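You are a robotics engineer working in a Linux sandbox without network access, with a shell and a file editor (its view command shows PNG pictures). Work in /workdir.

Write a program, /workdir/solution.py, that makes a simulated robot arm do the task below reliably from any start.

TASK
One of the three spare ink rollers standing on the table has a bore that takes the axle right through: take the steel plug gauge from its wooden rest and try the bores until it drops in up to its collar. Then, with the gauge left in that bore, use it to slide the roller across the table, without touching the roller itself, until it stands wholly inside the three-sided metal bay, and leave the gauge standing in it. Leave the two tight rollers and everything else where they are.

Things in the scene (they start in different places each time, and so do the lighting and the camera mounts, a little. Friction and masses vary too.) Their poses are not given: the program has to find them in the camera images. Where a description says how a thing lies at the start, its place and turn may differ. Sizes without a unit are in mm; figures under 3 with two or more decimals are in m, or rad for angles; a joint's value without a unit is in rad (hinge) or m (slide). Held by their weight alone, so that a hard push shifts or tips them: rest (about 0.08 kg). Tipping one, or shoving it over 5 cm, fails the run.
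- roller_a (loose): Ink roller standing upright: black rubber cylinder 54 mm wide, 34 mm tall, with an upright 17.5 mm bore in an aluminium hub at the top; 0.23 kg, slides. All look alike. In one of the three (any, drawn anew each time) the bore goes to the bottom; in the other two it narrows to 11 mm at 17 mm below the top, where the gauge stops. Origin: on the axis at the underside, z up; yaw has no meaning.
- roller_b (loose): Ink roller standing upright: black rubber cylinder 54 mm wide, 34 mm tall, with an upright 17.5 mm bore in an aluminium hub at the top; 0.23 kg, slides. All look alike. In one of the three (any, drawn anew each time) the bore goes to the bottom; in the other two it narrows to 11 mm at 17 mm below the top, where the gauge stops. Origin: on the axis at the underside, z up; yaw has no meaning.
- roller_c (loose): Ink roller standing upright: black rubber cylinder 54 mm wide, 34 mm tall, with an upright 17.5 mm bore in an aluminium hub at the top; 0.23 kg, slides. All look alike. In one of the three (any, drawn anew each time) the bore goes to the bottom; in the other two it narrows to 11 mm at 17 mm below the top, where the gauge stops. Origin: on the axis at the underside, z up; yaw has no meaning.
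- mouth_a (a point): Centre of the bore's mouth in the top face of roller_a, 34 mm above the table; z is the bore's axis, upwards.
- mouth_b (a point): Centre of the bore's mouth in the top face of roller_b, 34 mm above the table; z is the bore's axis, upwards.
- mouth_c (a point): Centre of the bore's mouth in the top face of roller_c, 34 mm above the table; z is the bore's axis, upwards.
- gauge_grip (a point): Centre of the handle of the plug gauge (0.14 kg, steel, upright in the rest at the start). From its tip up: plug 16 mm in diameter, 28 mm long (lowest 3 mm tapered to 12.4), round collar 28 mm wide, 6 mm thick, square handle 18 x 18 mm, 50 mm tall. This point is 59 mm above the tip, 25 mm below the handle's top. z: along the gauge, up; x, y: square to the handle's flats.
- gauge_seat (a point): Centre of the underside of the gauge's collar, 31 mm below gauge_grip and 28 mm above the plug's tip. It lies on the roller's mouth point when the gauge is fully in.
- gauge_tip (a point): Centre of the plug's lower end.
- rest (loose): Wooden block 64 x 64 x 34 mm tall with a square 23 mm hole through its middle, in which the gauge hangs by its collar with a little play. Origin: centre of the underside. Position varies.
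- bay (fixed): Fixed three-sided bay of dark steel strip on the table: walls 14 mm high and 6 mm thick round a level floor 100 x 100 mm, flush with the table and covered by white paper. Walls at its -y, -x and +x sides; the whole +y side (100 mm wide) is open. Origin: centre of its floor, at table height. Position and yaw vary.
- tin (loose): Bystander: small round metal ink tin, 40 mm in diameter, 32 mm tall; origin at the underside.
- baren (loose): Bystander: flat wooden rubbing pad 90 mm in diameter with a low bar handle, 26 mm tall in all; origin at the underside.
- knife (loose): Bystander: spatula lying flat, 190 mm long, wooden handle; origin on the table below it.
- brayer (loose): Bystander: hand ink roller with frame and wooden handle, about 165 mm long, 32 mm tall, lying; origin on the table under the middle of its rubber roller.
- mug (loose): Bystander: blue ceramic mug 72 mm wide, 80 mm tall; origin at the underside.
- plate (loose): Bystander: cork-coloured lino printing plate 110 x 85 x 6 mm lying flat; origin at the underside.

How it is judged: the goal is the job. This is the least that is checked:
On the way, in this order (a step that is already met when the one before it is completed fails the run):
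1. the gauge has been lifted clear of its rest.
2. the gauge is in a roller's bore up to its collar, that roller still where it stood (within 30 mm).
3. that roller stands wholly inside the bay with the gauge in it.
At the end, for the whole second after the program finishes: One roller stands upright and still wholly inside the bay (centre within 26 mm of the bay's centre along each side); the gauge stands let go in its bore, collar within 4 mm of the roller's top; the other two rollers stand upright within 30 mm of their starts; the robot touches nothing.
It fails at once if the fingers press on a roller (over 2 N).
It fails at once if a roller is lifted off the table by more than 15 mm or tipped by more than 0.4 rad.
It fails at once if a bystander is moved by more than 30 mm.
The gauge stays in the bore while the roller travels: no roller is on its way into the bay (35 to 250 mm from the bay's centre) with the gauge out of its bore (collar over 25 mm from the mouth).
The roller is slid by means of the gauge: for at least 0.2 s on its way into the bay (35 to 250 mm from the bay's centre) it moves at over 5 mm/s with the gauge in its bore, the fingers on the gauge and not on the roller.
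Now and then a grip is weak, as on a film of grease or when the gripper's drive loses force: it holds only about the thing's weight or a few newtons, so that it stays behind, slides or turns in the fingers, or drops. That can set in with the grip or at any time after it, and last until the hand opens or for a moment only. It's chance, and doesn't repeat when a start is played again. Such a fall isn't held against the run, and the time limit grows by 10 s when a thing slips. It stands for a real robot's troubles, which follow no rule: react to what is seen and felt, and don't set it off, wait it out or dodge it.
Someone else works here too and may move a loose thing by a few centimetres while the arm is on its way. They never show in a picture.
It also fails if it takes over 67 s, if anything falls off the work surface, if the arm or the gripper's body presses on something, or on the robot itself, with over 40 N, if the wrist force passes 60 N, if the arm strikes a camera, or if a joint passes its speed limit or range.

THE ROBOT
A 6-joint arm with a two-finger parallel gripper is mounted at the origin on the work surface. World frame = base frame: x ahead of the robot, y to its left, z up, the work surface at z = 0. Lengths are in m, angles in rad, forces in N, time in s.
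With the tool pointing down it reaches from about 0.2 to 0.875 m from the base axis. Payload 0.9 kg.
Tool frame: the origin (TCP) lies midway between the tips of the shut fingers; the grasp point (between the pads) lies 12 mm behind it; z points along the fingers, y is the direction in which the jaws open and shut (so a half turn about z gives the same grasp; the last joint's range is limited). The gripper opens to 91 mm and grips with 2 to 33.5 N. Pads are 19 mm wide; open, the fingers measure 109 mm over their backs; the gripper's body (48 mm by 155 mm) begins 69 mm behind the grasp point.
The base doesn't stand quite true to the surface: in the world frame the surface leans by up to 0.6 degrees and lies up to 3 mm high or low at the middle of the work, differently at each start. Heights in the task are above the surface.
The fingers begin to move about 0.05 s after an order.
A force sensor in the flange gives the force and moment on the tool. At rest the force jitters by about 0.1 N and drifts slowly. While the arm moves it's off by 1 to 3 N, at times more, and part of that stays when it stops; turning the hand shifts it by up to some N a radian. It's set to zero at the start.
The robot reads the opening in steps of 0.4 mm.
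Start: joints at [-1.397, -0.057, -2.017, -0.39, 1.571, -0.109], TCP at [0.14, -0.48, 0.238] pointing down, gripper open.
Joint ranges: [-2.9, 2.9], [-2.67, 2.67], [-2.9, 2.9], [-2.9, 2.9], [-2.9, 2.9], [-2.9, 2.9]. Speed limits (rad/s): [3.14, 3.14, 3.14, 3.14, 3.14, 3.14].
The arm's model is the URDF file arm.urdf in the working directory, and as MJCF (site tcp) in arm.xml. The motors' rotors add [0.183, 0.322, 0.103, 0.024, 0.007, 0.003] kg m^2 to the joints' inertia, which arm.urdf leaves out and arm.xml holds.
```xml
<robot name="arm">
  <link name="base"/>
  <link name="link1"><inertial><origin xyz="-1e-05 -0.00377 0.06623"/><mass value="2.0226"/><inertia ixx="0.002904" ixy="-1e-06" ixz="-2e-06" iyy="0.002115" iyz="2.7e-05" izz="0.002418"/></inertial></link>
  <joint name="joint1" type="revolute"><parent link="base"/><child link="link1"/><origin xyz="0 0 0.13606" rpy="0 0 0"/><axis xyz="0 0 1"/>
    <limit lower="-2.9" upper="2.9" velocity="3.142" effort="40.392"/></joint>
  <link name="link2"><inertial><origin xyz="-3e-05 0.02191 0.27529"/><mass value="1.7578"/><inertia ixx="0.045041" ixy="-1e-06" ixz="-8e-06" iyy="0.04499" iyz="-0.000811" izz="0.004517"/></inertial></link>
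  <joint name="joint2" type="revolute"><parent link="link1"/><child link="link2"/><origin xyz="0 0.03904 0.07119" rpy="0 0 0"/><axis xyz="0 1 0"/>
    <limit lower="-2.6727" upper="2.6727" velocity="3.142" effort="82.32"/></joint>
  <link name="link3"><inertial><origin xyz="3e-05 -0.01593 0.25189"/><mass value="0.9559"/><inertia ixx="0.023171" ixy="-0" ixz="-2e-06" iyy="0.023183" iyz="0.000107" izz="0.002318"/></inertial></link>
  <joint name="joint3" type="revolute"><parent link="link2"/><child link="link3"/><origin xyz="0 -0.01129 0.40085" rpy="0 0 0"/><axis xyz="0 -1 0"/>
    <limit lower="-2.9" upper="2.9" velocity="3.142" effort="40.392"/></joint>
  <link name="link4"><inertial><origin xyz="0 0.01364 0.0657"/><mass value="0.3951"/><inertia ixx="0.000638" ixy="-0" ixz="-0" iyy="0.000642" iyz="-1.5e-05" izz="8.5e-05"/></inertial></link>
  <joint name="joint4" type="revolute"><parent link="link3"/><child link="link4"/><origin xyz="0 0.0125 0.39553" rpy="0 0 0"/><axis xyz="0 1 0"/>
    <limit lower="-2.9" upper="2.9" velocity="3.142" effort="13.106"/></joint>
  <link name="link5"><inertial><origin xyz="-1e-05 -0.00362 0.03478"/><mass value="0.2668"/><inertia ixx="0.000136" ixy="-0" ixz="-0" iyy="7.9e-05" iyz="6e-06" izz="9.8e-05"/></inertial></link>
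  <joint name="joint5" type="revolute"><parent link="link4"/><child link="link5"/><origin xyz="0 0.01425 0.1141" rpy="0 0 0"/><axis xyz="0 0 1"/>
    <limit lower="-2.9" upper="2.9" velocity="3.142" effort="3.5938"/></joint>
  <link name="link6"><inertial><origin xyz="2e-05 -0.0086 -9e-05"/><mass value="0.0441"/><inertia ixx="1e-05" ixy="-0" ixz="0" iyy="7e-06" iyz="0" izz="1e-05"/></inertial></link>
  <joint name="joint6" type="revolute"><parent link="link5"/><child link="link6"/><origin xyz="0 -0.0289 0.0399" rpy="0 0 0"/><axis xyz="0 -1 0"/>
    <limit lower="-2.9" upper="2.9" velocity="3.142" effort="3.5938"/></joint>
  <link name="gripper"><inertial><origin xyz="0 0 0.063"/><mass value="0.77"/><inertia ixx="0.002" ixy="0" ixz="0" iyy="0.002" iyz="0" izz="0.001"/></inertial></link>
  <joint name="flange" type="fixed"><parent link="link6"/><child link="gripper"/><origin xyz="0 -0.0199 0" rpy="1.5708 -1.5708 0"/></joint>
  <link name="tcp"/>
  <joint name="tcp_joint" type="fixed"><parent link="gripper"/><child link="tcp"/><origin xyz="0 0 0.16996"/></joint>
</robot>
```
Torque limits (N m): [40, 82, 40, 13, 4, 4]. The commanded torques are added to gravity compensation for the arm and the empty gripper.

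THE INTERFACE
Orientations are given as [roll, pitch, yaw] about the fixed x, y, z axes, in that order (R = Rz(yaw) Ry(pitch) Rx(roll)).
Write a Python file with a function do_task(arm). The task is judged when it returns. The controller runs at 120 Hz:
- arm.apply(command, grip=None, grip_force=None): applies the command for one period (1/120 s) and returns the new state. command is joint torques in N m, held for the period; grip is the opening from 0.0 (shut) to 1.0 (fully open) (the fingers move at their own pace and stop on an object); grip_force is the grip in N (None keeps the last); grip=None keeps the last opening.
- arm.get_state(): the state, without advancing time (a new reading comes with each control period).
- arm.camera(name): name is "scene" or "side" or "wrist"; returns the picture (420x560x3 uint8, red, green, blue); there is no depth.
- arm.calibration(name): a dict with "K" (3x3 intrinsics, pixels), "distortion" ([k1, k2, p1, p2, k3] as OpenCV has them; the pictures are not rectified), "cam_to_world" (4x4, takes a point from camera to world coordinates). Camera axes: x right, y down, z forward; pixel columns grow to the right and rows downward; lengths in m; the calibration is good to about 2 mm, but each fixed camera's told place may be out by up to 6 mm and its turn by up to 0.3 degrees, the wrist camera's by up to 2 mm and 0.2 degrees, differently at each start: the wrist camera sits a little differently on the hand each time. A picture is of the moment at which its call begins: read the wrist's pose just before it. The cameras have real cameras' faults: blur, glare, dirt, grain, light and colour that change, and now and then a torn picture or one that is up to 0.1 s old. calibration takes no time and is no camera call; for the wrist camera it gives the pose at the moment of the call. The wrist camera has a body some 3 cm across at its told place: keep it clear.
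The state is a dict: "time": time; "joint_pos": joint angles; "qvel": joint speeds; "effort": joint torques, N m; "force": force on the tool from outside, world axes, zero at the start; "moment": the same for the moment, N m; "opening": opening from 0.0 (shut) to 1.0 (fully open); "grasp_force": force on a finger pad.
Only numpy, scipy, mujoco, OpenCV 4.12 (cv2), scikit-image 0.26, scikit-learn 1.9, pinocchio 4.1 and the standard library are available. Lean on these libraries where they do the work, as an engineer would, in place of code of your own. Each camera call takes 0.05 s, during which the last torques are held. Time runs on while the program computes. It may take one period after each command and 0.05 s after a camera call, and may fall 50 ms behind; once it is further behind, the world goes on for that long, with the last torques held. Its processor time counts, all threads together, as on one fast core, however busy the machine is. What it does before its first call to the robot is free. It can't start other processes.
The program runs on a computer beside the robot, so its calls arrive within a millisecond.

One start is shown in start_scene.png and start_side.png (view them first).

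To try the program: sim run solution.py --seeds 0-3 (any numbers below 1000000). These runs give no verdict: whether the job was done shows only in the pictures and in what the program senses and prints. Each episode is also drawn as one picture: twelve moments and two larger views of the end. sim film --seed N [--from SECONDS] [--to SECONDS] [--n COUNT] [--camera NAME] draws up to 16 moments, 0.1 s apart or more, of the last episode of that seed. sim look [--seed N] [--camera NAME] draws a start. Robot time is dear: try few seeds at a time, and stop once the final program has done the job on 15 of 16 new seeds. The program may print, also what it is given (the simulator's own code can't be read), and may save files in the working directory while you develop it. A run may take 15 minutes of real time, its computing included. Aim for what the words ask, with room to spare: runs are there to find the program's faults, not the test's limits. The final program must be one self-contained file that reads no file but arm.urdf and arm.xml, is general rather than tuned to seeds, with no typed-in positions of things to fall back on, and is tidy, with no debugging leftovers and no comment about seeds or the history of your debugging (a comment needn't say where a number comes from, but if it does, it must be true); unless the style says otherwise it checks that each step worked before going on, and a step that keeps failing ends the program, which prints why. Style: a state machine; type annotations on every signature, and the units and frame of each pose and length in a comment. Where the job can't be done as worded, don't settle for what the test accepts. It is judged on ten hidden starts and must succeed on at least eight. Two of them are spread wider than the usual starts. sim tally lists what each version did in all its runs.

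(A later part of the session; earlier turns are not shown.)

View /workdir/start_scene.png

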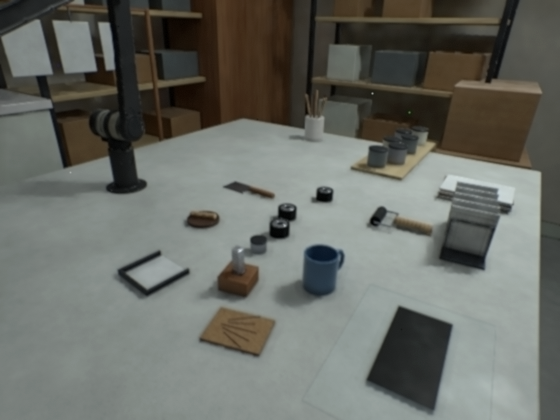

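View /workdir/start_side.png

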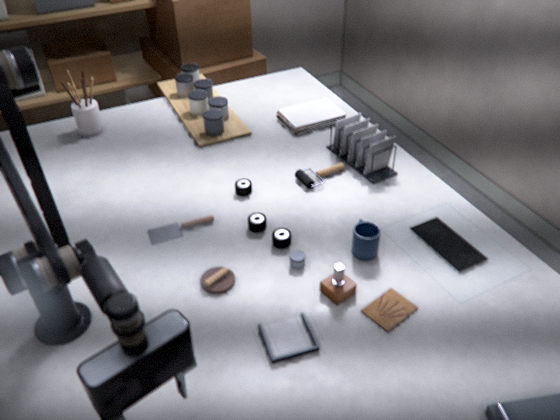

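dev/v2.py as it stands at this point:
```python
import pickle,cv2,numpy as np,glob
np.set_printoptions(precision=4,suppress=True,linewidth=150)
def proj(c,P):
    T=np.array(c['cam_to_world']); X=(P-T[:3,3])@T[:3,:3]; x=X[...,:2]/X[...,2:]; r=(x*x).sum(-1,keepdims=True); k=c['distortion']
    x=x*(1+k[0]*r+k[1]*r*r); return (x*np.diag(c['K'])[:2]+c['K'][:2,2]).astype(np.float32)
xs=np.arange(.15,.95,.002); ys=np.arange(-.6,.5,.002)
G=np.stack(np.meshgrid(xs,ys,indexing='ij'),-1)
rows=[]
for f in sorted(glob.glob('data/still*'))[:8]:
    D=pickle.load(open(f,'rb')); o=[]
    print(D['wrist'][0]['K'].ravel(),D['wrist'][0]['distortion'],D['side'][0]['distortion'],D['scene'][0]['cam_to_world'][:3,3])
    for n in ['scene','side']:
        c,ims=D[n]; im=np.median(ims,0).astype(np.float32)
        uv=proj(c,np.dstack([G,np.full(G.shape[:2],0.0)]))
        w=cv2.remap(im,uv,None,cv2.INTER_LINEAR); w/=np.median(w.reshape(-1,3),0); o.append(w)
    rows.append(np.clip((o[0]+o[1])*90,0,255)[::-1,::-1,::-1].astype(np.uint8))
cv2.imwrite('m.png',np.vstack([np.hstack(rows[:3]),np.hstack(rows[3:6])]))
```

```bash
cd /workdir; cat > solution.py <<'E'
"""Find the ink roller with the through bore with a plug gauge, then slide it into the bay.

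Units are m, rad, N and s. Positions are in the world frame (x ahead of the robot, y to its left,
z up) unless a comment says otherwise. A "pose" is [x, y, yaw] on the table, in the world frame.
The "tool frame" has its origin at the fingertips (TCP), z along the fingers, y along the jaws.
"""
from __future__ import annotations

from enum import Enum, auto
from typing import Any, Callable, NamedTuple

import cv2
import mujoco
import numpy as np
from scipy.ndimage import distance_transform_edt, map_coordinates
from skimage.graph import route_through_array

Array = np.ndarray
Score = Callable[[Array], Array]  # rates a batch of poses

# Sizes of the things, m; heights are above the table.
SEAT_HEIGHT = 0.034  # top of a roller, and of the rest
PLUG_LENGTH = 0.028  # tip to the collar's underside
COLLAR_THICKNESS = 0.006
HANDLE_LENGTH = 0.050
HANDLE_WIDTH = 0.018
TIGHT_RISE = 0.011  # how far above the mouth the collar stays in a tight bore
ROLLER_RADIUS = 0.027
MUG_HEIGHT = 0.080
GAUGE_MASS = 0.14  # kg
HANG = PLUG_LENGTH + COLLAR_THICKNESS  # TCP to tip, with the fingertips on the collar

# The gripper.
FULL_OPENING = 0.091  # m
APPROACH_OPENING = 0.040  # m; keeps the fingers within the rest's footprint
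FIRM_GRIP, LIGHT_GRIP = 33.0, 2.0  # N

# The way of working.
STANDOFF = 0.068  # m, tool x: the TCP this far short of a thing puts the wrist camera over it
TIP_CLEARANCE = 0.012  # m between the carried tip and the rollers' tops
PRESS = 9.0  # N that count as solid contact
HOP = 0.16  # m, longest slide between two looks at the table


class Failure(Exception):
    """A step cannot be done; the message says why."""


def wrap(angle: float, period: float) -> float:
    """The equivalent of an angle (rad) that is nearest to zero."""
    return (angle + period / 2) % period - period / 2


def heading(yaw: float) -> Array:
    """Horizontal unit vector [x, y] at a yaw (rad, world)."""
    return np.array([np.cos(yaw), np.sin(yaw)])


def pointing_down(yaw: float) -> Array:
    """Tool-to-world rotation with the fingers down and the tool's x at a yaw (rad, world)."""
    c, s = heading(yaw)
    return np.array([[c, s, 0.0], [s, -c, 0.0], [0.0, 0.0, -1.0]])


def grid(*axes: Any) -> Array:
    """All combinations of the values on the axes, one to a row."""
    return np.stack(np.meshgrid(*axes, indexing="ij"), -1).reshape(-1, len(axes))


# ------------------------------------------------------------------------------------ vision


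class Shape(NamedTuple):
    """An upright prism, or a level rim when top equals bottom."""

    points: Array  # (n, 2) outline, m, in the thing's own frame
    normals: Array  # (n, 2) outward unit normals, in the thing's own frame
    top: float  # m, world z
    bottom: float  # m, world z


def disc(radius: float, top: float, bottom: float = 0.0, span: float = np.pi) -> Shape:
    """A cylinder (m), or the part of it within span (rad) of its own x axis."""
    angles = span * (np.arange(24) - 11.5) / 12
    normals = np.c_[np.cos(angles), np.sin(angles)]
    return Shape(radius * normals, normals, top, bottom)


def polygon(corners: Any, top: float, bottom: float, spacing: float) -> Shape:
    """A prism from its anticlockwise corners (m, own frame), sampled every spacing (m)."""
    points, normals = [], []
    corners = np.array(corners, float)
    for a, b in zip(corners, np.roll(corners, -1, 0)):
        length = np.linalg.norm(b - a)
        count = round(length / spacing)
        points += [a + (b - a) * (i + 0.5) / count for i in range(count)]
        normals += [np.array([b[1] - a[1], a[0] - b[0]]) / length] * count
    return Shape(np.array(points), np.array(normals), top, bottom)


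def box(length: float, width: float, top: float, bottom: float, spacing: float) -> Shape:
    """A rectangular prism about its own origin; all in m."""
    corners = np.array([(-1, -1), (1, -1), (1, 1), (-1, 1)]) * [length / 2, width / 2]
    return polygon(corners, top, bottom, spacing)


class Kind(NamedTuple):
    """How a sort of thing looks and how much room it takes."""

    cues: tuple[tuple[Shape, str, float], ...]  # outline, the feature that fills it, weight
    radius: float  # m, of a circle round its footprint
    yaws: Any = (0.0,)  # rad, world: the turns worth trying


# The bay's walls, m, in its own frame.
BAY_CORNERS = np.array([(-56, -56), (56, -56), (56, 50), (50, 50), (50, -50), (-50, -50),
                        (-50, 50), (-56, 50)]) / 1000
HUB_RADIUS, BORE_RADIUS = 0.019, 0.00875  # m
ROLLER_BODY = disc(ROLLER_RADIUS, SEAT_HEIGHT)
REST_BODY = box(0.064, 0.064, SEAT_HEIGHT, 0.0, 0.01)
BAY = Kind(((polygon(BAY_CORNERS, 0.014, 0.0, 0.015), "dark", 1.0),), 0.075,
           np.arange(-6, 7) * 0.16)
PLATE = Kind(((box(0.110, 0.085, 0.006, 0.0, 0.012), "wood", 1.0),), 0.055,
             np.arange(16) * np.pi / 16)
BAREN = Kind(((disc(0.045, 0.012), "dark", 1.0),), 0.045)
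MUG = Kind(((disc(0.036, MUG_HEIGHT), "blue", 1.0),), 0.036)
REST = Kind(((REST_BODY, "wood", 0.7), (REST_BODY, "dark", 0.3)), 0.043, np.arange(6) * np.pi / 12)
ROLLER = Kind(((ROLLER_BODY, "dark", 1.0), (disc(0.015, SEAT_HEIGHT, SEAT_HEIGHT), "light", 0.5)),
              ROLLER_RADIUS)
TIN = Kind(((disc(0.020, 0.032), "dark", 1.0),), 0.020)

# The part of the table the arm can work on: cell centres, m, world.
CELL = 0.003
MAP_X, MAP_Y = np.arange(0.20, 0.88, CELL), np.arange(-0.52, 0.56, CELL)
MAP = grid(MAP_X, MAP_Y).reshape(len(MAP_X), len(MAP_Y), 2)


class View:
    """A calibrated picture, turned into features that do not depend on the lighting."""

    def __init__(self, calibration: dict[str, Any], picture: Array) -> None:
        self.intrinsics = np.asarray(calibration["K"])
        self.k1, self.k2 = calibration["distortion"][:2]
        to_world = np.asarray(calibration["cam_to_world"])
        self.axes, self.eye = to_world[:3, :3], to_world[:3, 3]  # world; eye in m
        picture = cv2.GaussianBlur(picture.astype(np.float32), (0, 0), 0.8)
        self.ratio = picture / (self.bare_table(picture) + 1)
        red, green, blue = cv2.split(self.ratio)
        grey = (red + green + blue) / 3
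        warmth = 2 * (red - blue) / (red + blue + 0.3)
        plain = picture.mean(2)
        light = np.sqrt(np.clip(plain / (np.median(plain[::4, ::4]) + 1), 0, 1.3))
        self.features = {
            "dark": np.clip(1 - grey, 0, 1), "wood": np.clip(warmth, 0, 1),
            "blue": np.clip(-warmth, 0, 1), "light": light, "shade": -light,
            "steel": np.sqrt(np.clip(np.minimum(green, blue), 0, 1.3)),
            "clutter": np.maximum(1 - np.minimum(red, blue), grey - 1)}

    @staticmethod
    def bare_table(picture: Array) -> Array:
        """The picture as it would be with nothing on the table."""
        small = cv2.resize(picture, None, fx=0.25, fy=0.25, interpolation=cv2.INTER_AREA)
        grey = small.mean(2)
        closed = cv2.morphologyEx(cv2.medianBlur(grey, 3), cv2.MORPH_CLOSE, np.ones((15, 15)))
        weight = (grey > 0.85 * closed).astype(np.float32) + 1e-3
        smooth = cv2.GaussianBlur(small * weight[..., None], (0, 0), 4)
        smooth /= cv2.GaussianBlur(weight, (0, 0), 4)[..., None]
        return cv2.resize(smooth, picture.shape[1::-1])

    def project(self, xy: Array, z: Array | float) -> Array:
        """Pixels of world points (m); xy has the shape (a, b, 2)."""
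        local = (np.dstack([xy, np.broadcast_to(z, xy.shape[:2])]) - self.eye) @ self.axes
        ideal = local[..., :2] / local[..., 2:]
        r2 = ideal[..., :1] ** 2 + ideal[..., 1:] ** 2
        distorted = ideal * (1 + self.k1 * r2 + self.k2 * r2 * r2)
        return distorted * np.diag(self.intrinsics)[:2] + self.intrinsics[:2, 2]

    def sample(self, feature: str, pixels: Array) -> Array:
        """A feature's values at pixels of the shape (a, b, 2)."""
        return cv2.remap(self.features[feature], pixels.astype(np.float32), None,
                         cv2.INTER_LINEAR, borderMode=cv2.BORDER_REPLICATE)

    def contrast(self, shape: Shape, feature: str, poses: Array, gap: float = 1.5) -> Array:
        """For each pose, how much more feature lies gap pixels inside the silhouette than outside."""
        turn = np.exp(1j * poses[:, 2:])
        at = (shape.points @ [1, 1j]) * turn + (poses[:, :2] @ [1, 1j])[:, None]
        normal = (shape.normals @ [1, 1j]) * turn
        facing = ((self.eye[:2] @ [1, 1j] - at) * normal.conj()).real > 0
        z = np.where(facing, shape.bottom, shape.top)
        ahead = at + 0.001j * normal
        pixels = self.project(np.dstack([at.real, at.imag]), z)
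        along = self.project(np.dstack([ahead.real, ahead.imag]), z) - pixels
        out = gap * along[..., ::-1] * [-1, 1] / np.hypot(along[..., :1], along[..., 1:])
        step = self.sample(feature, pixels - out) - self.sample(feature, pixels + out)
        return (step / (abs(step) + 0.5)).mean(1)

    def match(self, kind: Kind, poses: Array, gap: float = 1.5) -> Array:
        """How well a kind of thing fits the picture at each pose."""
        return sum(w * self.contrast(shape, feature, poses, gap) for shape, feature, w in kind.cues)


def search(score: Score, centre: Array, reach: float, step: float,
           turns: Any = (0.0,)) -> tuple[Array, float]:
    """The best pose and its score within reach (m) of a pose, also trying turns (rad) from it."""
    offsets = np.linspace(-reach, reach, 2 * round(reach / step) + 1)
    turn_step = turns[1] - turns[0] if len(turns) > 1 else 0.0
    for _ in range(4):
        poses = centre + grid(offsets, offsets, turns)
        scores = score(poses)
        centre = poses[scores.argmax()]
        step, turn_step = step / 2.5, turn_step / 2.5
        offsets, turns = np.arange(-2, 3) * step, np.unique(np.arange(-2, 3) * turn_step)
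    return centre, float(scores.max())


class Thing:
    """Something on the table, as the two fixed cameras see it."""

    def __init__(self, kind: Kind, views: list[View], guesses: Array) -> None:
        """Fit a kind near one guessed pose for each view."""
        turns = (-0.16, -0.08, 0.0, 0.08, 0.16) if len(kind.yaws) > 1 else (0.0,)
        fits = [search(lambda poses: view.match(kind, poses), guess, 0.009, 0.003, turns)
                for view, guess in zip(views, guesses)]
        self.kind = kind
        self.seen = np.array([pose for pose, _ in fits])  # one pose for each camera
        self.score = float(np.mean([score for _, score in fits]))

    @property
    def pose(self) -> Array:
        """The mean of the cameras' poses; it carries their mounting errors."""
        return self.seen.mean(0)


class Table:
    """What stands where, from the fixed cameras."""

    def __init__(self, views: list[View]) -> None:
        self.views = views
        self.things: list[Thing] = []
        self.split = np.zeros((2, 3))  # each camera's pose error against the mean of the two
        self.corrections: list[Array] = []  # m, world: true place minus the cameras' place
        self.bay = self.find(BAY, 0.25)
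        self.find(PLATE, 0.15)
        self.find(BAREN, 0.25)
        self.mug = self.find(MUG, 0.10)
        self.rest = self.find(REST, 0.15)
        self.rollers = [self.find(ROLLER, 0.28) for _ in range(3)]
        self.find(TIN, 0.15)
        if any(thing is None for thing in (self.bay, self.rest, *self.rollers)):
            raise Failure("the fixed cameras do not show the bay, the rest and three rollers")
        self.fixtures = self.unnamed_clutter()

    def footprint(self, feature: str, cells: Array, z: float) -> Array:
        """How much of a feature both cameras see at cells (m, world) at a height z (m)."""
        return np.min([view.sample(feature, view.project(cells + shift[:2], z))
                       for view, shift in zip(self.views, self.split)], 0)

    def vacant(self, xy: Array, kind: Kind, but: Thing | None = None) -> Array:
        """Which of the places (n, 2; m, world) leave room for a kind among the known things."""
        free = np.ones(len(xy), bool)
        for thing in self.things:
            if thing is not but:
                room = 0.75 * (thing.kind.radius + kind.radius)
                free &= np.linalg.norm(xy - thing.pose[:2], axis=1) > room
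        return free

    def find(self, kind: Kind, least: float) -> Thing | None:
        """Add the best new instance of a kind, if it scores at least the given value."""
        shape, feature, _ = kind.cues[0]
        cells = MAP[::2, ::2]
        present = self.footprint(feature, cells, shape.top / 2)
        if kind is BAY:  # hollow: look for bare floor with something dark around it
            around = cv2.dilate(present, np.ones((21, 21)))
            places = cells[::2, ::2][((present < 0.2) & (around > 0.25))[::2, ::2]]
        else:
            places = cells[present > 0.1]
        places = places[self.vacant(places, kind)]
        if len(places) == 0:
            return None
        poses = np.array([np.c_[places, np.full(len(places), yaw)] for yaw in kind.yaws])
        scores = np.concatenate([
            sum(view.match(kind, batch + shift, 2.5) for view, shift in zip(self.views, self.split))
            for batch in poses])
        poses, fits = poses.reshape(-1, 3), []
        for _ in range(3):
            best = poses[scores.argmax()]
            scores[np.linalg.norm(poses[:, :2] - best[:2], axis=1) < 0.03] = -np.inf
            fits.append(Thing(kind, self.views, best + self.split))
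        thing = max(fits, key=lambda fit: fit.score)
        if thing.score < least:
            return None
        self.things.append(thing)
        self.split = np.median([t.seen - t.pose for t in self.things], 0) * [1, 1, 0]
        return thing

    def unnamed_clutter(self) -> Array:
        """Map cells taken by things that have no outline model, such as the knife and brayer."""
        taken = (self.footprint("clutter", MAP, 0.005) > 0.27).astype(np.uint8)
        for thing in self.things:
            if thing.kind not in (MUG, PLATE):
                taken[np.linalg.norm(MAP - thing.pose[:2], axis=2) < 2 * thing.kind.radius] = 0
        return cv2.morphologyEx(taken, cv2.MORPH_OPEN, np.ones((2, 2))) > 0

    def follow(self, views: list[View], but: Thing | None = None) -> None:
        """Catch up with any thing that has clearly left its place for another nearby."""
        offsets = grid(np.arange(-10, 11) * 0.006, np.arange(-10, 11) * 0.006, [0.0])
        for thing in self.things:
            if thing is but or thing.kind in (BAY, PLATE):
                continue
            stay = max(view.match(thing.kind, pose[None])[0] for view, pose in zip(views, thing.seen))
            if stay > 0.6 * thing.score:
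                continue
            moves = offsets[self.vacant(thing.pose[:2] + offsets[:, :2], thing.kind, thing)]
            scores = sum(view.match(thing.kind, pose + moves, 2.5)
                         for view, pose in zip(views, thing.seen))
            moved = Thing(thing.kind, views, thing.seen + moves[scores.argmax()])
            if moved.score > 0.75 * thing.score:
                thing.seen = moved.seen

    def confirm(self, thing: Thing, xy: Array) -> None:
        """Take note of a thing's true place (m, world): a small gap is camera error, else a move."""
        if np.linalg.norm(xy - self.locate(thing)[:2]) < (0.012 if self.corrections else 0.018):
            self.corrections.append(xy - thing.pose[:2])
        else:
            thing.seen[:, :2] += xy - self.locate(thing)[:2]

    @property
    def bias(self) -> Array:
        """What to add to the fixed cameras' places (m, world)."""
        return np.mean(self.corrections, 0) if self.corrections else np.zeros(2)

    def locate(self, thing: Thing) -> Array:
        """The best estimate of a thing's pose."""
        return thing.pose + np.r_[self.bias, 0.0]

    def cell(self, xy: Array) -> Array:
        """Fractional map indices of places (m, world)."""
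        return (xy - self.bias - MAP[0, 0]) / CELL

    def clearance(self, but: Thing) -> Array:
        """Distance (m) from each map cell to the nearest obstacle other than one thing."""
        taken = self.fixtures.astype(np.uint8)
        x, y, yaw = self.bay.pose
        walls = BAY_CORNERS @ [heading(yaw), heading(yaw + np.pi / 2)] + [x, y]
        cv2.fillPoly(taken, [np.rint((walls - MAP[0, 0]) / CELL)[:, ::-1].astype(np.int32)], 1)
        distance = distance_transform_edt(taken == 0) * CELL
        for thing in self.things:
            if thing not in (but, self.bay):
                to_edge = np.linalg.norm(MAP - thing.pose[:2], axis=2) - thing.kind.radius
                distance = np.minimum(distance, to_edge)
        return distance

    def next_stop(self, roller: Thing, start: Array) -> Array:
        """End (m, world) of the next straight slide from start (m, world) towards the bay."""
        goal = self.locate(self.bay)[:2]
        room = self.clearance(roller) - ROLLER_RADIUS
        cost = 1 + 12 * np.exp(-np.maximum(room, -0.03) / 0.008)
        reach = np.linalg.norm(MAP, axis=2)
        cost[(reach < 0.25) | (reach > 0.84)] += 100
        ends = [tuple(np.rint(self.cell(xy)).astype(int)) for xy in (start, goal)]
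        cells = np.array(route_through_array(cost, *ends)[0])
        route = MAP[cells[:, 0], cells[:, 1]] + self.bias
        route[-1] = goal
        needed = np.minimum.accumulate(np.minimum(room[cells[:, 0], cells[:, 1]], 0.02)) - 0.002
        for i in range(len(route) - 1, 0, -1):
            if np.linalg.norm(route[i] - start) < HOP:
                line = self.cell(np.linspace(start, route[i], 40)).T
                if map_coordinates(room, line, order=1).min() >= needed[i] or i < 6:
                    return route[i]
        return goal


# ------------------------------------------------------------------------------------ motion


class Robot:
    """Cartesian motion by computed torque, with guarded moves and the cameras."""

    PERIOD = 1 / 120  # s
    STIFFNESS, DAMPING, INTEGRAL = 625.0, 30.0, 2.0  # 1/s^2, 1/s, 1/s
    WRIST_STIFFNESS = np.array([0, 0, 0, 25.0, 12.0, 10.0])  # N m/rad
    DRY_FRICTION = np.array([0.7, 1.6, 1.05, 0.32, 0.09, 0.055])  # N m
    VISCOUS_FRICTION = np.array([0.79, 1.5, 0.7, 0.7, 0.3, 0.32])  # N m s/rad
    UNLOADED = np.array([1, 0, 0, 0, 1, 1])  # joints whose play gravity does not take up

    def __init__(self, arm: Any) -> None:
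        self.model = mujoco.MjModel.from_xml_path("arm.xml")
        self.model.opt.gravity[:] = 0  # the arm compensates gravity itself
        self.data = mujoco.MjData(self.model)
        self.arm = arm
        self.state = arm.get_state()
        self.joints = np.array(self.state["joint_pos"])  # reference, rad
        self.speeds = np.zeros(6)  # reference, rad/s
        self.position, self.rotation, _ = self.kinematics(self.joints)  # TCP reference, m, world
        self.integral = np.zeros(6)  # N m
        self.play = np.zeros(6)  # rad, each motor's lead over its link
        self.force = np.zeros(3)  # N, world, smoothed
        self.opening, self.squeeze = FULL_OPENING, FIRM_GRIP  # orders: m, N
        self.payload = 0.0  # kg

    def kinematics(self, joints: Array) -> tuple[Array, Array, Array]:
        """TCP position (m), rotation and Jacobian in the world frame at joint angles (rad)."""
        self.data.qpos[:] = joints
        mujoco.mj_kinematics(self.model, self.data)
        mujoco.mj_comPos(self.model, self.data)
        jacobian = np.zeros((6, 6))
        mujoco.mj_jacSite(self.model, self.data, jacobian[:3], jacobian[3:], 0)
        return self.data.site_xpos[0].copy(), self.data.site_xmat[0].reshape(3, 3).copy(), jacobian

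    @property
    def tcp(self) -> Array:
        """Measured TCP position, m, world."""
        return self.kinematics(self.state["joint_pos"])[0]

    @property
    def yaw(self) -> float:
        """Ordered yaw of the tool's x axis, rad, world."""
        return float(np.arctan2(self.rotation[0, 1], -self.rotation[1, 1]))

    @property
    def gap(self) -> float:
        """Measured distance between the pads, m."""
        return self.state["opening"] * FULL_OPENING

    def tick(self, position: Array, rotation: Array) -> None:
        """Steer for one period towards a nearby TCP position (m) and rotation, world frame."""
        joints = self.joints + self.speeds * self.PERIOD
        for _ in range(2):
            at, turned, jacobian = self.kinematics(joints)
            miss = np.r_[position - at, cv2.Rodrigues(rotation @ turned.T)[0].ravel()]
            joints = joints + np.linalg.solve(jacobian, miss)
        speeds = (joints - self.joints) / self.PERIOD
        self.data.qvel[:] = speeds
        mujoco.mj_forward(self.model, self.data)
        inertia = np.zeros((6, 6))
        mujoco.mj_fullM(self.model, self.data, inertia)

        # Steering the motor, not the link, keeps a joint from hunting across its play.
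        error = self.joints - self.state["joint_pos"] - self.play * self.UNLOADED
        spring = self.STIFFNESS * inertia @ error + self.WRIST_STIFFNESS * error
        self.integral += self.INTEGRAL * spring * self.PERIOD
        slip = (speeds + self.speeds) / 2 - self.state["qvel"]
        acceleration = np.clip((speeds - self.speeds) / self.PERIOD, -12, 12)
        torque = (inertia @ (acceleration + self.DAMPING * slip) + spring + self.integral
                  + self.data.qfrc_bias + 9.81 * self.payload * jacobian[2]
                  + self.VISCOUS_FRICTION * speeds + self.DRY_FRICTION * np.tanh(speeds / 0.01))
        before = self.state
        self.state = self.arm.apply(torque, self.opening / FULL_OPENING, self.squeeze)

        motor = (before["qvel"] + self.state["qvel"]) / 2 * self.PERIOD
        link = self.state["joint_pos"] - before["joint_pos"]
        self.play = np.clip((self.play + motor - link) * (1 - 2 * self.PERIOD), -0.004, 0.004)
        self.force += 0.3 * (self.state["force"] - self.force)
        self.joints, self.speeds = joints, speeds
        self.position, self.rotation = position, rotation

    def hold(self, duration: float) -> None:
        """Stay put for a duration (s)."""
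        for _ in range(round(duration / self.PERIOD)):
            self.tick(self.position, self.rotation)

    def move(self, position: Array, rotation: Array | None = None, speed: float = 0.5,
             stop: Callable[[], bool] | None = None) -> bool:
        """Go straight to a TCP position (m) and rotation, world frame, at up to speed (m/s).

        Brakes on the line and returns False as soon as stop() is true.
        """
        start, turned = self.position, self.rotation
        turn = np.zeros((3, 1)) if rotation is None else cv2.Rodrigues(rotation @ turned.T)[0]
        length, angle = np.linalg.norm(position - start), np.linalg.norm(turn)
        duration = max(1.875 * length / speed, np.sqrt(5.8 * length / (3.5 * speed + 0.3)),
                       1.875 * angle / 1.8, np.sqrt(5.8 * angle / 10), 0.1)
        phase, rate, braking = 0.0, 1.0, False
        while phase < 1 and rate > 0:
            braking = braking or (stop is not None and stop())
            rate -= braking * self.PERIOD / (0.03 + 0.25 * speed)
            phase = min(1.0, phase + max(rate, 0.0) * self.PERIOD / duration)
            share = phase ** 3 * (10 - 15 * phase + 6 * phase ** 2)
            self.tick(start + share * (position - start), cv2.Rodrigues(share * turn)[0] @ turned)
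        return not braking

    def move_to_height(self, z: float, speed: float = 0.3,
                       stop: Callable[[], bool] | None = None) -> bool:
        """Go straight up or down to a TCP height z (m, world); see move."""
        return self.move(np.r_[self.position[:2], z], None, speed, stop)

    def pushed(self, limit: float) -> Callable[[], bool]:
        """A test for the force on the tool having changed from now by more than limit (N)."""
        unloaded = self.force.copy()
        return lambda: bool(np.linalg.norm(self.force - unloaded) > limit)

    def press(self, lowest: float, unloaded: float, speed: float = 0.03) -> float | None:
        """Descend at speed (m/s) until the upward force exceeds unloaded (N) by PRESS.

        Returns the TCP height at contact, or None on reaching lowest (both m, world).
        """
        integral, pace = self.integral.copy(), 0.0
        while self.force[2] - unloaded < PRESS:
            if self.tcp[2] < lowest or self.position[2] < lowest - 0.01:
                self.hold(0.05)
                return None
            loaded = self.force[2] - unloaded > PRESS / 2
            pace = min(pace + 0.4 * self.PERIOD, 0.015 if loaded else speed)
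            self.tick(self.position - [0, 0, pace * self.PERIOD], self.rotation)
        self.integral = integral
        return float(self.tcp[2])

    def grip(self, opening: float, squeeze: float = FIRM_GRIP) -> None:
        """Order an opening (m) and a grip (N), and wait for the fingers to come to rest."""
        self.opening, self.squeeze = opening, squeeze
        self.hold(0.1)
        for _ in range(30):
            before = self.gap
            self.hold(0.05)
            if abs(self.gap - before) < 0.0003:
                break

    def look(self, camera: str, frames: int = 1) -> View:
        """The median of some frames from a camera, with the arm at rest."""
        pictures, poses = [], []
        for _ in range(frames):
            calibration = self.arm.calibration(camera)
            poses.append(calibration["cam_to_world"])
            pictures.append(self.arm.camera(camera))
            self.state = self.arm.get_state()
            self.hold(0.02)
        calibration["cam_to_world"] = np.mean(poses, 0)
        return View(calibration, np.median(pictures, 0))


# ------------------------------------------------------------------------------------ the task


class State(Enum):
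    SURVEY = auto()
    FIND_GAUGE = auto()
    GRASP = auto()
    LIFT = auto()
    AIM = auto()
    PROBE = auto()
    SLIDE = auto()
    RELEASE = auto()
    VERIFY = auto()
    DONE = auto()


class Task:
    """The state machine. Each state checks its own result and names the next state."""

    MOST_RETRIES = 4

    def __init__(self, arm: Any) -> None:
        self.robot = Robot(arm)
        self.retries = dict.fromkeys(State, 0)
        self.table: Table
        self.untried: list[Thing] = []  # rollers; the first is the one being worked on
        self.host: Thing  # the rest or roller that the gauge last stood in
        self.gauge = np.zeros(3)  # pose of the standing gauge's handle
        self.seat = SEAT_HEIGHT + COLLAR_THICKNESS  # m, world: TCP height with the collar seated
        self.in_hand = np.zeros(2)  # m, tool x and y of the held gauge's axis
        self.mouth = np.zeros(2)  # m, world: the bore being tried
        self.misses = 0  # landings beside that bore
        self.through = False  # whether the gauge is in the through bore

    def run(self) -> None:
        """Step through the states until the job is done."""
        state = State.SURVEY
        while state is not State.DONE:
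            self.say(state.name)
            state = getattr(self, state.name.lower())()
        self.say("done: the roller stands in the bay with the gauge in it")

    def say(self, text: str) -> None:
        print(f"{self.robot.state['time']:5.1f} s  {text}")

    def retry(self, state: State, why: str) -> State:
        """Go to a state to make up for a setback, unless that keeps happening."""
        self.retries[state] += 1
        if self.retries[state] > self.MOST_RETRIES:
            raise Failure(why)
        self.say(why)
        return state

    def fixed_views(self, frames: int = 1) -> list[View]:
        return [self.robot.look(camera, frames) for camera in ("scene", "side")]

    def wrist_view(self) -> View:
        self.robot.hold(0.15)
        return self.robot.look("wrist", 3)

    def holding(self) -> bool:
        """Whether the pads are as far apart as the handle keeps them."""
        return HANDLE_WIDTH - 0.002 < self.robot.gap < HANDLE_WIDTH + 0.009

    def above(self, xy: Array, z: float) -> Array:
        """The TCP position that puts the held gauge over xy with the TCP at z (all m, world)."""
        return np.r_[xy - self.robot.rotation[:2, :2] @ self.in_hand, z]

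    @property
    def carry_height(self) -> float:
        """TCP height (m, world) at which the held gauge clears the rollers and the rest."""
        return self.seat + PLUG_LENGTH + TIP_CLEARANCE

    def feel_collar(self, lowest: float) -> float | None:
        """Slide a light grip down the handle onto the collar; gives the TCP height (m, world)."""
        robot = self.robot
        robot.squeeze = LIGHT_GRIP
        robot.hold(0.1)
        height = robot.press(lowest, self.unloaded)
        robot.squeeze = FIRM_GRIP
        if height is not None:
            robot.move_to_height(height + 0.0005)
        robot.hold(0.1)
        return height

    # -------------------------------------------------------------------------------- states

    def survey(self) -> State:
        """Find everything with the fixed cameras while the arm is out of their way."""
        self.robot.opening = APPROACH_OPENING
        try:
            self.table = Table(self.fixed_views(3))
        except Failure as failure:
            return self.retry(State.SURVEY, str(failure))
        self.robot.state = self.robot.arm.get_state()
        self.host = self.table.rest
        self.untried = sorted(self.table.rollers,
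                              key=lambda roller: np.linalg.norm(roller.pose - self.host.pose * [1, 1, 0]))
        return State.FIND_GAUGE

    def find_gauge(self) -> State:
        """Measure the standing gauge's handle from straight above."""
        robot, table = self.robot, self.table
        pose = table.locate(self.host)
        yaw = wrap(pose[2], np.pi / 2)
        robot.move(np.r_[pose[:2] - STANDOFF * heading(yaw), 0.135], pointing_down(yaw), 0.7)
        view = self.wrist_view()
        turns = np.arange(-3, 4) * 0.2 if self.host is table.rest else (0.0,)
        host, score = search(lambda poses: view.match(self.host.kind, poses, 3.0),
                             pose, 0.051, 0.003, turns)
        self.say(f"host {score:.2f} {(host - pose).round(4)}")
        if score < 0.15:
            table.follow(self.fixed_views())
            return self.retry(State.FIND_GAUGE, "the gauge's stand is not where it was")
        table.confirm(self.host, host[:2])
        if np.linalg.norm(host[:2] - pose[:2]) > 0.02:
            return self.retry(State.FIND_GAUGE, "the gauge's stand has been moved")
        top = self.seat + HANDLE_LENGTH
        handle = box(HANDLE_WIDTH, HANDLE_WIDTH, top, top, 0.003)
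        self.gauge, score = search(lambda poses: view.contrast(handle, "steel", poses, 2.5),
                                   host, 0.006, 0.001, np.arange(-8, 8) * 0.1)
        self.say(f"handle {score:.2f} {(self.gauge - host).round(4)}")
        return State.GRASP

    def grasp(self) -> State:
        """Take the handle by its flats, with the fingertips down on the collar."""
        robot = self.robot
        yaw = robot.yaw + wrap(self.gauge[2] - robot.yaw, np.pi / 2)
        robot.move(np.r_[self.gauge[:2], self.seat + HANDLE_LENGTH + 0.018], pointing_down(yaw))
        if not robot.move_to_height(self.seat + 0.008, 0.15, robot.pushed(8.0)):
            robot.move_to_height(0.135)
            return self.retry(State.FIND_GAUGE, "the fingers met something on the way down")
        robot.grip(0.0)
        self.say(f"gap {robot.gap:.4f}")
        sense = 1.0
        for _ in range(3):
            gap = robot.gap
            if not self.holding() or gap < HANDLE_WIDTH + 0.001:
                break
            skew = np.arcsin(min(1.0, gap / (HANDLE_WIDTH * np.sqrt(2)))) - np.pi / 4
            robot.grip(0.029)
            robot.move(robot.position, pointing_down(robot.yaw + sense * skew))
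            robot.grip(0.0)
            self.say(f"gap {robot.gap:.4f}")
            sense *= 1.0 if robot.gap < gap else -1.0
        self.unloaded = robot.force[2]
        height = self.feel_collar(self.seat - 0.010) if self.holding() else None
        if height is None:
            robot.grip(APPROACH_OPENING)
            robot.move_to_height(0.135)
            return self.retry(State.FIND_GAUGE, "the fingers missed the handle")
        self.seat = height
        self.in_hand = np.array([(self.gauge[:2] - robot.tcp[:2]) @ heading(robot.yaw), 0.0])
        self.say(f"seat {height:.4f} in hand {self.in_hand.round(4)}")
        return State.SLIDE if self.through else State.LIFT

    def lift(self) -> State:
        """Draw the gauge straight up, clear of what it stands in."""
        robot = self.robot
        robot.payload = GAUGE_MASS
        robot.move_to_height(self.carry_height, 0.15)
        if not self.holding():
            raise Failure("lost the gauge")
        return State.AIM

    def find_mouth(self, view: View, near: Array, reach: float) -> tuple[Array, float]:
        """A bore's centre (m, world) within reach (m) of near (m, world), and its score."""
        z = self.seat - COLLAR_THICKNESS
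        hub, bore = disc(HUB_RADIUS, z, z), disc(BORE_RADIUS, z, z)
        pose, score = search(
            lambda poses: (view.contrast(hub, "light", poses, 2.5)
                           + view.contrast(bore, "shade", poses, 2.5)) / 2,
            np.r_[near[:2], 0.0], reach, 0.0015)
        return pose[:2], score

    def find_tip(self, view: View) -> tuple[Array, float]:
        """Where the held plug's end seems to be (m, tool x and y), and its score."""
        at, rotation, _ = self.robot.kinematics(self.robot.state["joint_pos"])
        end = at + rotation[:, 2] * (HANG - 0.003)
        rim = disc(0.008, end[2], end[2], 1.1)
        pose, score = search(lambda poses: view.contrast(rim, "shade", poses, 2.0),
                             np.r_[end[:2], self.robot.yaw], 0.008, 0.0005)
        return rotation[:2, :2].T @ (pose[:2] - end[:2]), score

    def aim(self) -> State:
        """Carry the gauge to the next roller and measure its bore from straight above."""
        robot, table, roller = self.robot, self.table, self.untried[0]
        expected = table.locate(roller)[:2]
        target = np.r_[expected - [STANDOFF, 0.0], self.carry_height]
        robot.move(target, pointing_down(0.0), 0.4)
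        if not self.holding():
            raise Failure("lost the gauge")
        view = self.wrist_view()
        self.mouth, score = self.find_mouth(view, expected, 0.051)
        tip, tip_score = self.find_tip(view)
        self.say(f"mouth {score:.2f} {(self.mouth - expected).round(4)} tip {tip_score:.2f} {tip.round(4)}")
        if score < 0.15:
            table.follow(self.fixed_views())
            return self.retry(State.AIM, "no bore where the roller was")
        table.confirm(roller, self.mouth)
        if np.linalg.norm(self.mouth - expected) > 0.02:
            return self.retry(State.AIM, "the roller has been moved")
        if tip_score > 0.15 and np.linalg.norm(tip - self.in_hand) < 0.004:
            self.in_hand = np.array([(tip[0] + self.in_hand[0]) / 2, tip[1]])
        return State.PROBE

    def probe(self) -> State:
        """Lower the plug into the bore and judge by how deep it goes."""
        robot, roller = self.robot, self.untried[0]
        robot.move(self.above(self.mouth, self.carry_height), None, 0.3)
        mouth, score = self.find_mouth(self.wrist_view(), self.mouth, 0.045)
        self.say(f"hover {score:.2f} {(mouth - self.mouth).round(4)}")
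        if score > 0.2 and np.linalg.norm(mouth - self.mouth) > 0.005:
            self.table.confirm(roller, mouth)
            return self.retry(State.AIM, "the roller has been moved")
        self.unloaded = robot.force[2]
        robot.press(self.seat - 0.008, self.unloaded, 0.04)
        height = self.feel_collar(self.seat - 0.008)
        if height is None or not self.holding():
            raise Failure("lost the gauge")
        rise = height - self.seat
        self.say(f"rise {rise:.4f} force {robot.force.round(1)}")
        if rise > (TIGHT_RISE + PLUG_LENGTH) / 2:
            robot.move_to_height(self.carry_height)
            return self.retry(State.AIM, "the plug landed beside the bore")
        self.host = roller
        if rise < TIGHT_RISE / 2:
            self.seat, self.through = height, True
            return State.SLIDE
        self.seat = height - TIGHT_RISE
        self.untried.pop(0)
        if not self.untried:
            raise Failure("all three bores stop the gauge")
        return State.LIFT

    def slide(self) -> State:
        """Slide the roller one straight stretch, pushing along the jaws."""
        robot, table = self.robot, self.table
        here = robot.position[:2] + robot.rotation[:2, :2] @ self.in_hand
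        if np.linalg.norm(here - table.locate(table.bay)[:2]) < 0.004:
            return State.RELEASE
        table.follow(self.fixed_views(), self.host)
        stop = table.next_stop(self.host, here)
        self.say(f"to {stop.round(3)}")
        yaw = wrap(np.arctan2(*(stop - here)[::-1]) + np.pi / 2, np.pi)
        robot.move(np.r_[robot.position[:2], self.seat + 0.003], pointing_down(yaw))
        blocked = robot.pushed(15.0)
        arrived = robot.move(self.above(stop, self.seat + 0.003), None, 0.22,
                             lambda: blocked() or not self.holding())
        if not self.holding():
            raise Failure("lost the gauge")
        if not arrived:
            raise Failure("blocked")
        robot.hold(0.05)
        height = robot.press(self.seat - 0.004, robot.force[2], 0.025)
        self.say(f"seat {height} force {robot.force.round(1)}")
        if height is not None:
            self.seat = height
        robot.move_to_height(self.seat + 0.003)
        return State.SLIDE

    def release(self) -> State:
        """Let go of the seated gauge and rise clear of it."""
        robot = self.robot
        robot.move_to_height(self.seat + 0.0005)
        robot.payload = 0.0
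        robot.grip(APPROACH_OPENING)
        robot.move_to_height(0.135)
        return State.VERIFY

    def verify(self) -> State:
        """Check with the cameras that the roller stands in the bay."""
        robot = self.robot
        robot.move(robot.position - np.r_[STANDOFF * heading(robot.yaw), 0.0])
        self.wrist_view()
        self.fixed_views()
        return State.DONE


def do_task(arm: Any) -> None:
    """Do the job, or stop and print why it could not be done."""
    task = Task(arm)
    try:
        task.run()
    except Failure as failure:
        task.say(f"stopped: {failure}")
        task.robot.hold(0.3)
E
cat > dev/t4.py <<'E'
import sys,pickle,glob,time; sys.path.insert(0,'.')
from solution import *
np.set_printoptions(precision=2,suppress=True,linewidth=170)
names={id(v):k for k,v in globals().items() if isinstance(v,Kind)}
def draw(T,paths=()):
    im=np.dstack([np.clip(255-T.footprint('clutter',MAP,.005)*300,0,255).astype(np.uint8)]*3); im[T.fixtures]=(60,60,200); im=cv2.resize(im,None,fx=2,fy=2)
    px=lambda xy:tuple(int(a) for a in ((xy-MAP[0,0])/CELL*2+1)[::-1])
    for t in T.things: cv2.circle(im,px(t.pose[:2]),int(t.kind.radius/CELL*2),(0,200,0) if t.kind is not ROLLER else (255,0,255),1)
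    for p in paths:
        for a,b in zip(p,p[1:]): cv2.line(im,px(a),px(b),(255,0,0),1); cv2.circle(im,px(b),2,(255,0,0),-1)
    return im[::-1,::-1][20:400,60:640]
if __name__=='__main__':
  out=[]
  for f in sorted(glob.glob('data/still*')):
    D=pickle.load(open(f,'rb')); t=time.process_time()
    V=[View(D[n][0],np.median(D[n][1],0)) for n in ('scene','side')]
    T=Table(V); dt=time.process_time()-t; paths=[]; info=[]
    for r in T.rollers:
        p=[r.pose[:2]]; room=T.clearance(r)-.027
        while np.linalg.norm(p[-1]-T.bay.pose[:2])>.004 and len(p)<15: p.append(T.next_stop(r,p[-1]))
        paths.append(p); info.append((len(p)-1,int(1e3*min(map_coordinates(room,T.cell(np.linspace(a,b,30)).T,order=1).min() for a,b in zip(p,p[1:])))))
    line=' '.join(f'{names[id(x.kind)][:3]} {x.score:.2f}' for x in T.things); out.append(draw(T,paths)); keep=list(T.things); nx=[]
    for k in (REST,ROLLER,TIN):
        x=T.find(k,-1); nx.append(x.score if x else 0); T.things=list(keep)
    print(f[-5:-3],line,'| next',np.array(nx),f'{dt:.1f}s',info)
  cv2.imwrite('m.png',cv2.resize(np.vstack([np.hstack(out[i:i+4]) for i in range(0,20,4)]),None,fx=.85,fy=.85,interpolation=cv2.INTER_AREA))
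E
sed -i 's/if thing.kind not in (MUG, PLATE):/if thing.kind is not MUG and thing.kind is not PLATE:/; s/thing is but or thing.kind in (BAY, PLATE)/thing is but or thing.kind is BAY or thing.kind is PLATE/' solution.py
OMP_NUM_THREADS=1 python dev/t4.py
```

View /workdir/m.png

```text
02 BAY 0.44 PLA 0.35 BAR 0.42 MUG 0.24 RES 0.33 ROL 0.44 ROL 0.44 ROL 0.41 TIN 0.32 | next [0.12 0.25 0.28] 1.3s [(5, 18), (3, 18), (4, 20)]
03 BAY 0.44 PLA 0.35 BAR 0.43 MUG 0.14 RES 0.26 ROL 0.47 ROL 0.45 ROL 0.44 TIN 0.32 | next [0.15 0.25 0.29] 1.4s [(7, 18), (5, 18), (3, 18)]
04 BAY 0.44 PLA 0.38 BAR 0.45 MUG 0.20 RES 0.35 ROL 0.55 ROL 0.54 ROL 0.51 TIN 0.40 | next [0.12 0.33 0.35] 1.9s [(4, 20), (4, 20), (3, 20)]
05 BAY 0.45 PLA 0.35 BAR 0.46 MUG 0.24 RES 0.27 ROL 0.52 ROL 0.49 ROL 0.39 TIN 0.37 | next [0.13 0.31 0.35] 1.3s [(5, -21), (3, 20), (4, 18)]
06 BAY 0.42 PLA 0.36 BAR 0.44 MUG 0.22 RES 0.34 ROL 0.51 ROL 0.47 ROL 0.43 TIN 0.43 | next [0.12 0.32 0.35] 1.3s [(3, 19), (4, 20), (4, 20)]
07 BAY 0.43 PLA 0.30 BAR 0.45 MUG 0.17 RES 0.27 ROL 0.44 ROL 0.43 ROL 0.38 TIN 0.39 | next [0.12 0.28 0.34] 1.3s [(4, 20), (4, 19), (5, 18)]
08 BAY 0.46 PLA 0.30 BAR 0.42 MUG 0.27 RES 0.28 ROL 0.52 ROL 0.46 ROL 0.46 TIN 0.36 | next [0.1  0.29 0.32] 1.5s [(3, 18), (4, 12), (5, 8)]
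09 BAY 0.44 PLA 0.35 BAR 0.45 MUG 0.20 RES 0.28 ROL 0.46 ROL 0.44 ROL 0.42 TIN 0.39 | next [0.11 0.27 0.38] 1.2s [(4, 18), (4, 19), (4, 18)]
10 BAY 0.40 PLA 0.34 BAR 0.38 MUG 0.22 RES 0.28 ROL 0.51 ROL 0.50 ROL 0.48 TIN 0.39 | next [0.13 0.25 0.32] 1.2s [(7, 18), (5, 18), (5, 18)]
11 BAY 0.43 PLA 0.33 BAR 0.43 MUG 0.24 RES 0.34 ROL 0.51 ROL 0.47 ROL 0.43 TIN 0.46 | next [0.13 0.3  0.32] 1.4s [(6, 18), (4, 18), (3, 18)]
12 BAY 0.47 PLA 0.35 BAR 0.43 MUG 0.26 RES 0.33 ROL 0.48 ROL 0.45 ROL 0.43 TIN 0.45 | next [0.1  0.31 0.35] 1.7s [(6, 18), (3, 20), (4, 15)]
13 BAY 0.43 PLA 0.36 BAR 0.43 MUG 0.20 RES 0.30 ROL 0.50 ROL 0.49 ROL 0.47 TIN 0.35 | next [0.13 0.27 0.34] 1.4s [(5, 10), (4, 18), (3, 20)]
14 BAY 0.45 PLA 0.34 BAR 0.42 MUG 0.23 RES 0.30 ROL 0.51 ROL 0.50 ROL 0.48 TIN 0.46 | next [0.11 0.25 0.35] 1.5s [(5, 17), (4, 18), (3, 18)]
15 BAY 0.47 PLA 0.29 BAR 0.44 MUG 0.26 RES 0.31 ROL 0.45 ROL 0.45 ROL 0.43 TIN 0.40 | next [0.11 0.32 0.34] 1.2s [(4, 18), (5, 19), (3, 18)]
16 BAY 0.46 PLA 0.32 BAR 0.33 MUG 0.26 RES 0.33 ROL 0.52 ROL 0.50 ROL 0.50 TIN 0.46 | next [0.11 0.33 0.34] 1.2s [(4, 18), (5, 18), (4, 18)]
17 BAY 0.44 PLA 0.34 BAR 0.42 MUG 0.16 RES 0.27 ROL 0.48 ROL 0.46 ROL 0.42 TIN 0.35 | next [0.12 0.28 0.32] 1.2s [(5, 18), (4, 18), (3, 19)]
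18 BAY 0.43 PLA 0.32 BAR 0.40 MUG 0.24 RES 0.29 ROL 0.52 ROL 0.46 ROL 0.45 TIN 0.40 | next [0.12 0.33 0.31] 1.3s [(3, 20), (5, 18), (5, 18)]
19 BAY 0.48 PLA 0.31 BAR 0.45 MUG 0.27 RES 0.32 ROL 0.54 ROL 0.52 ROL 0.48 TIN 0.39 | next [0.11 0.29 0.36] 1.6s [(4, 14), (5, 14), (3, 14)]
20 BAY 0.46 PLA 0.34 BAR 0.44 MUG 0.31 RES 0.32 ROL 0.54 ROL 0.54 ROL 0.54 TIN 0.42 | next [0.13 0.33 0.4 ] 1.6s [(5, 10), (5, 9), (3, 20)]
21 BAY 0.44 PLA 0.27 BAR 0.45 MUG 0.23 RES 0.25 ROL 0.52 ROL 0.52 ROL 0.51 TIN 0.44 | next [0.11 0.33 0.37] 1.4s [(4, 12), (5, 18), (7, 18)]
```

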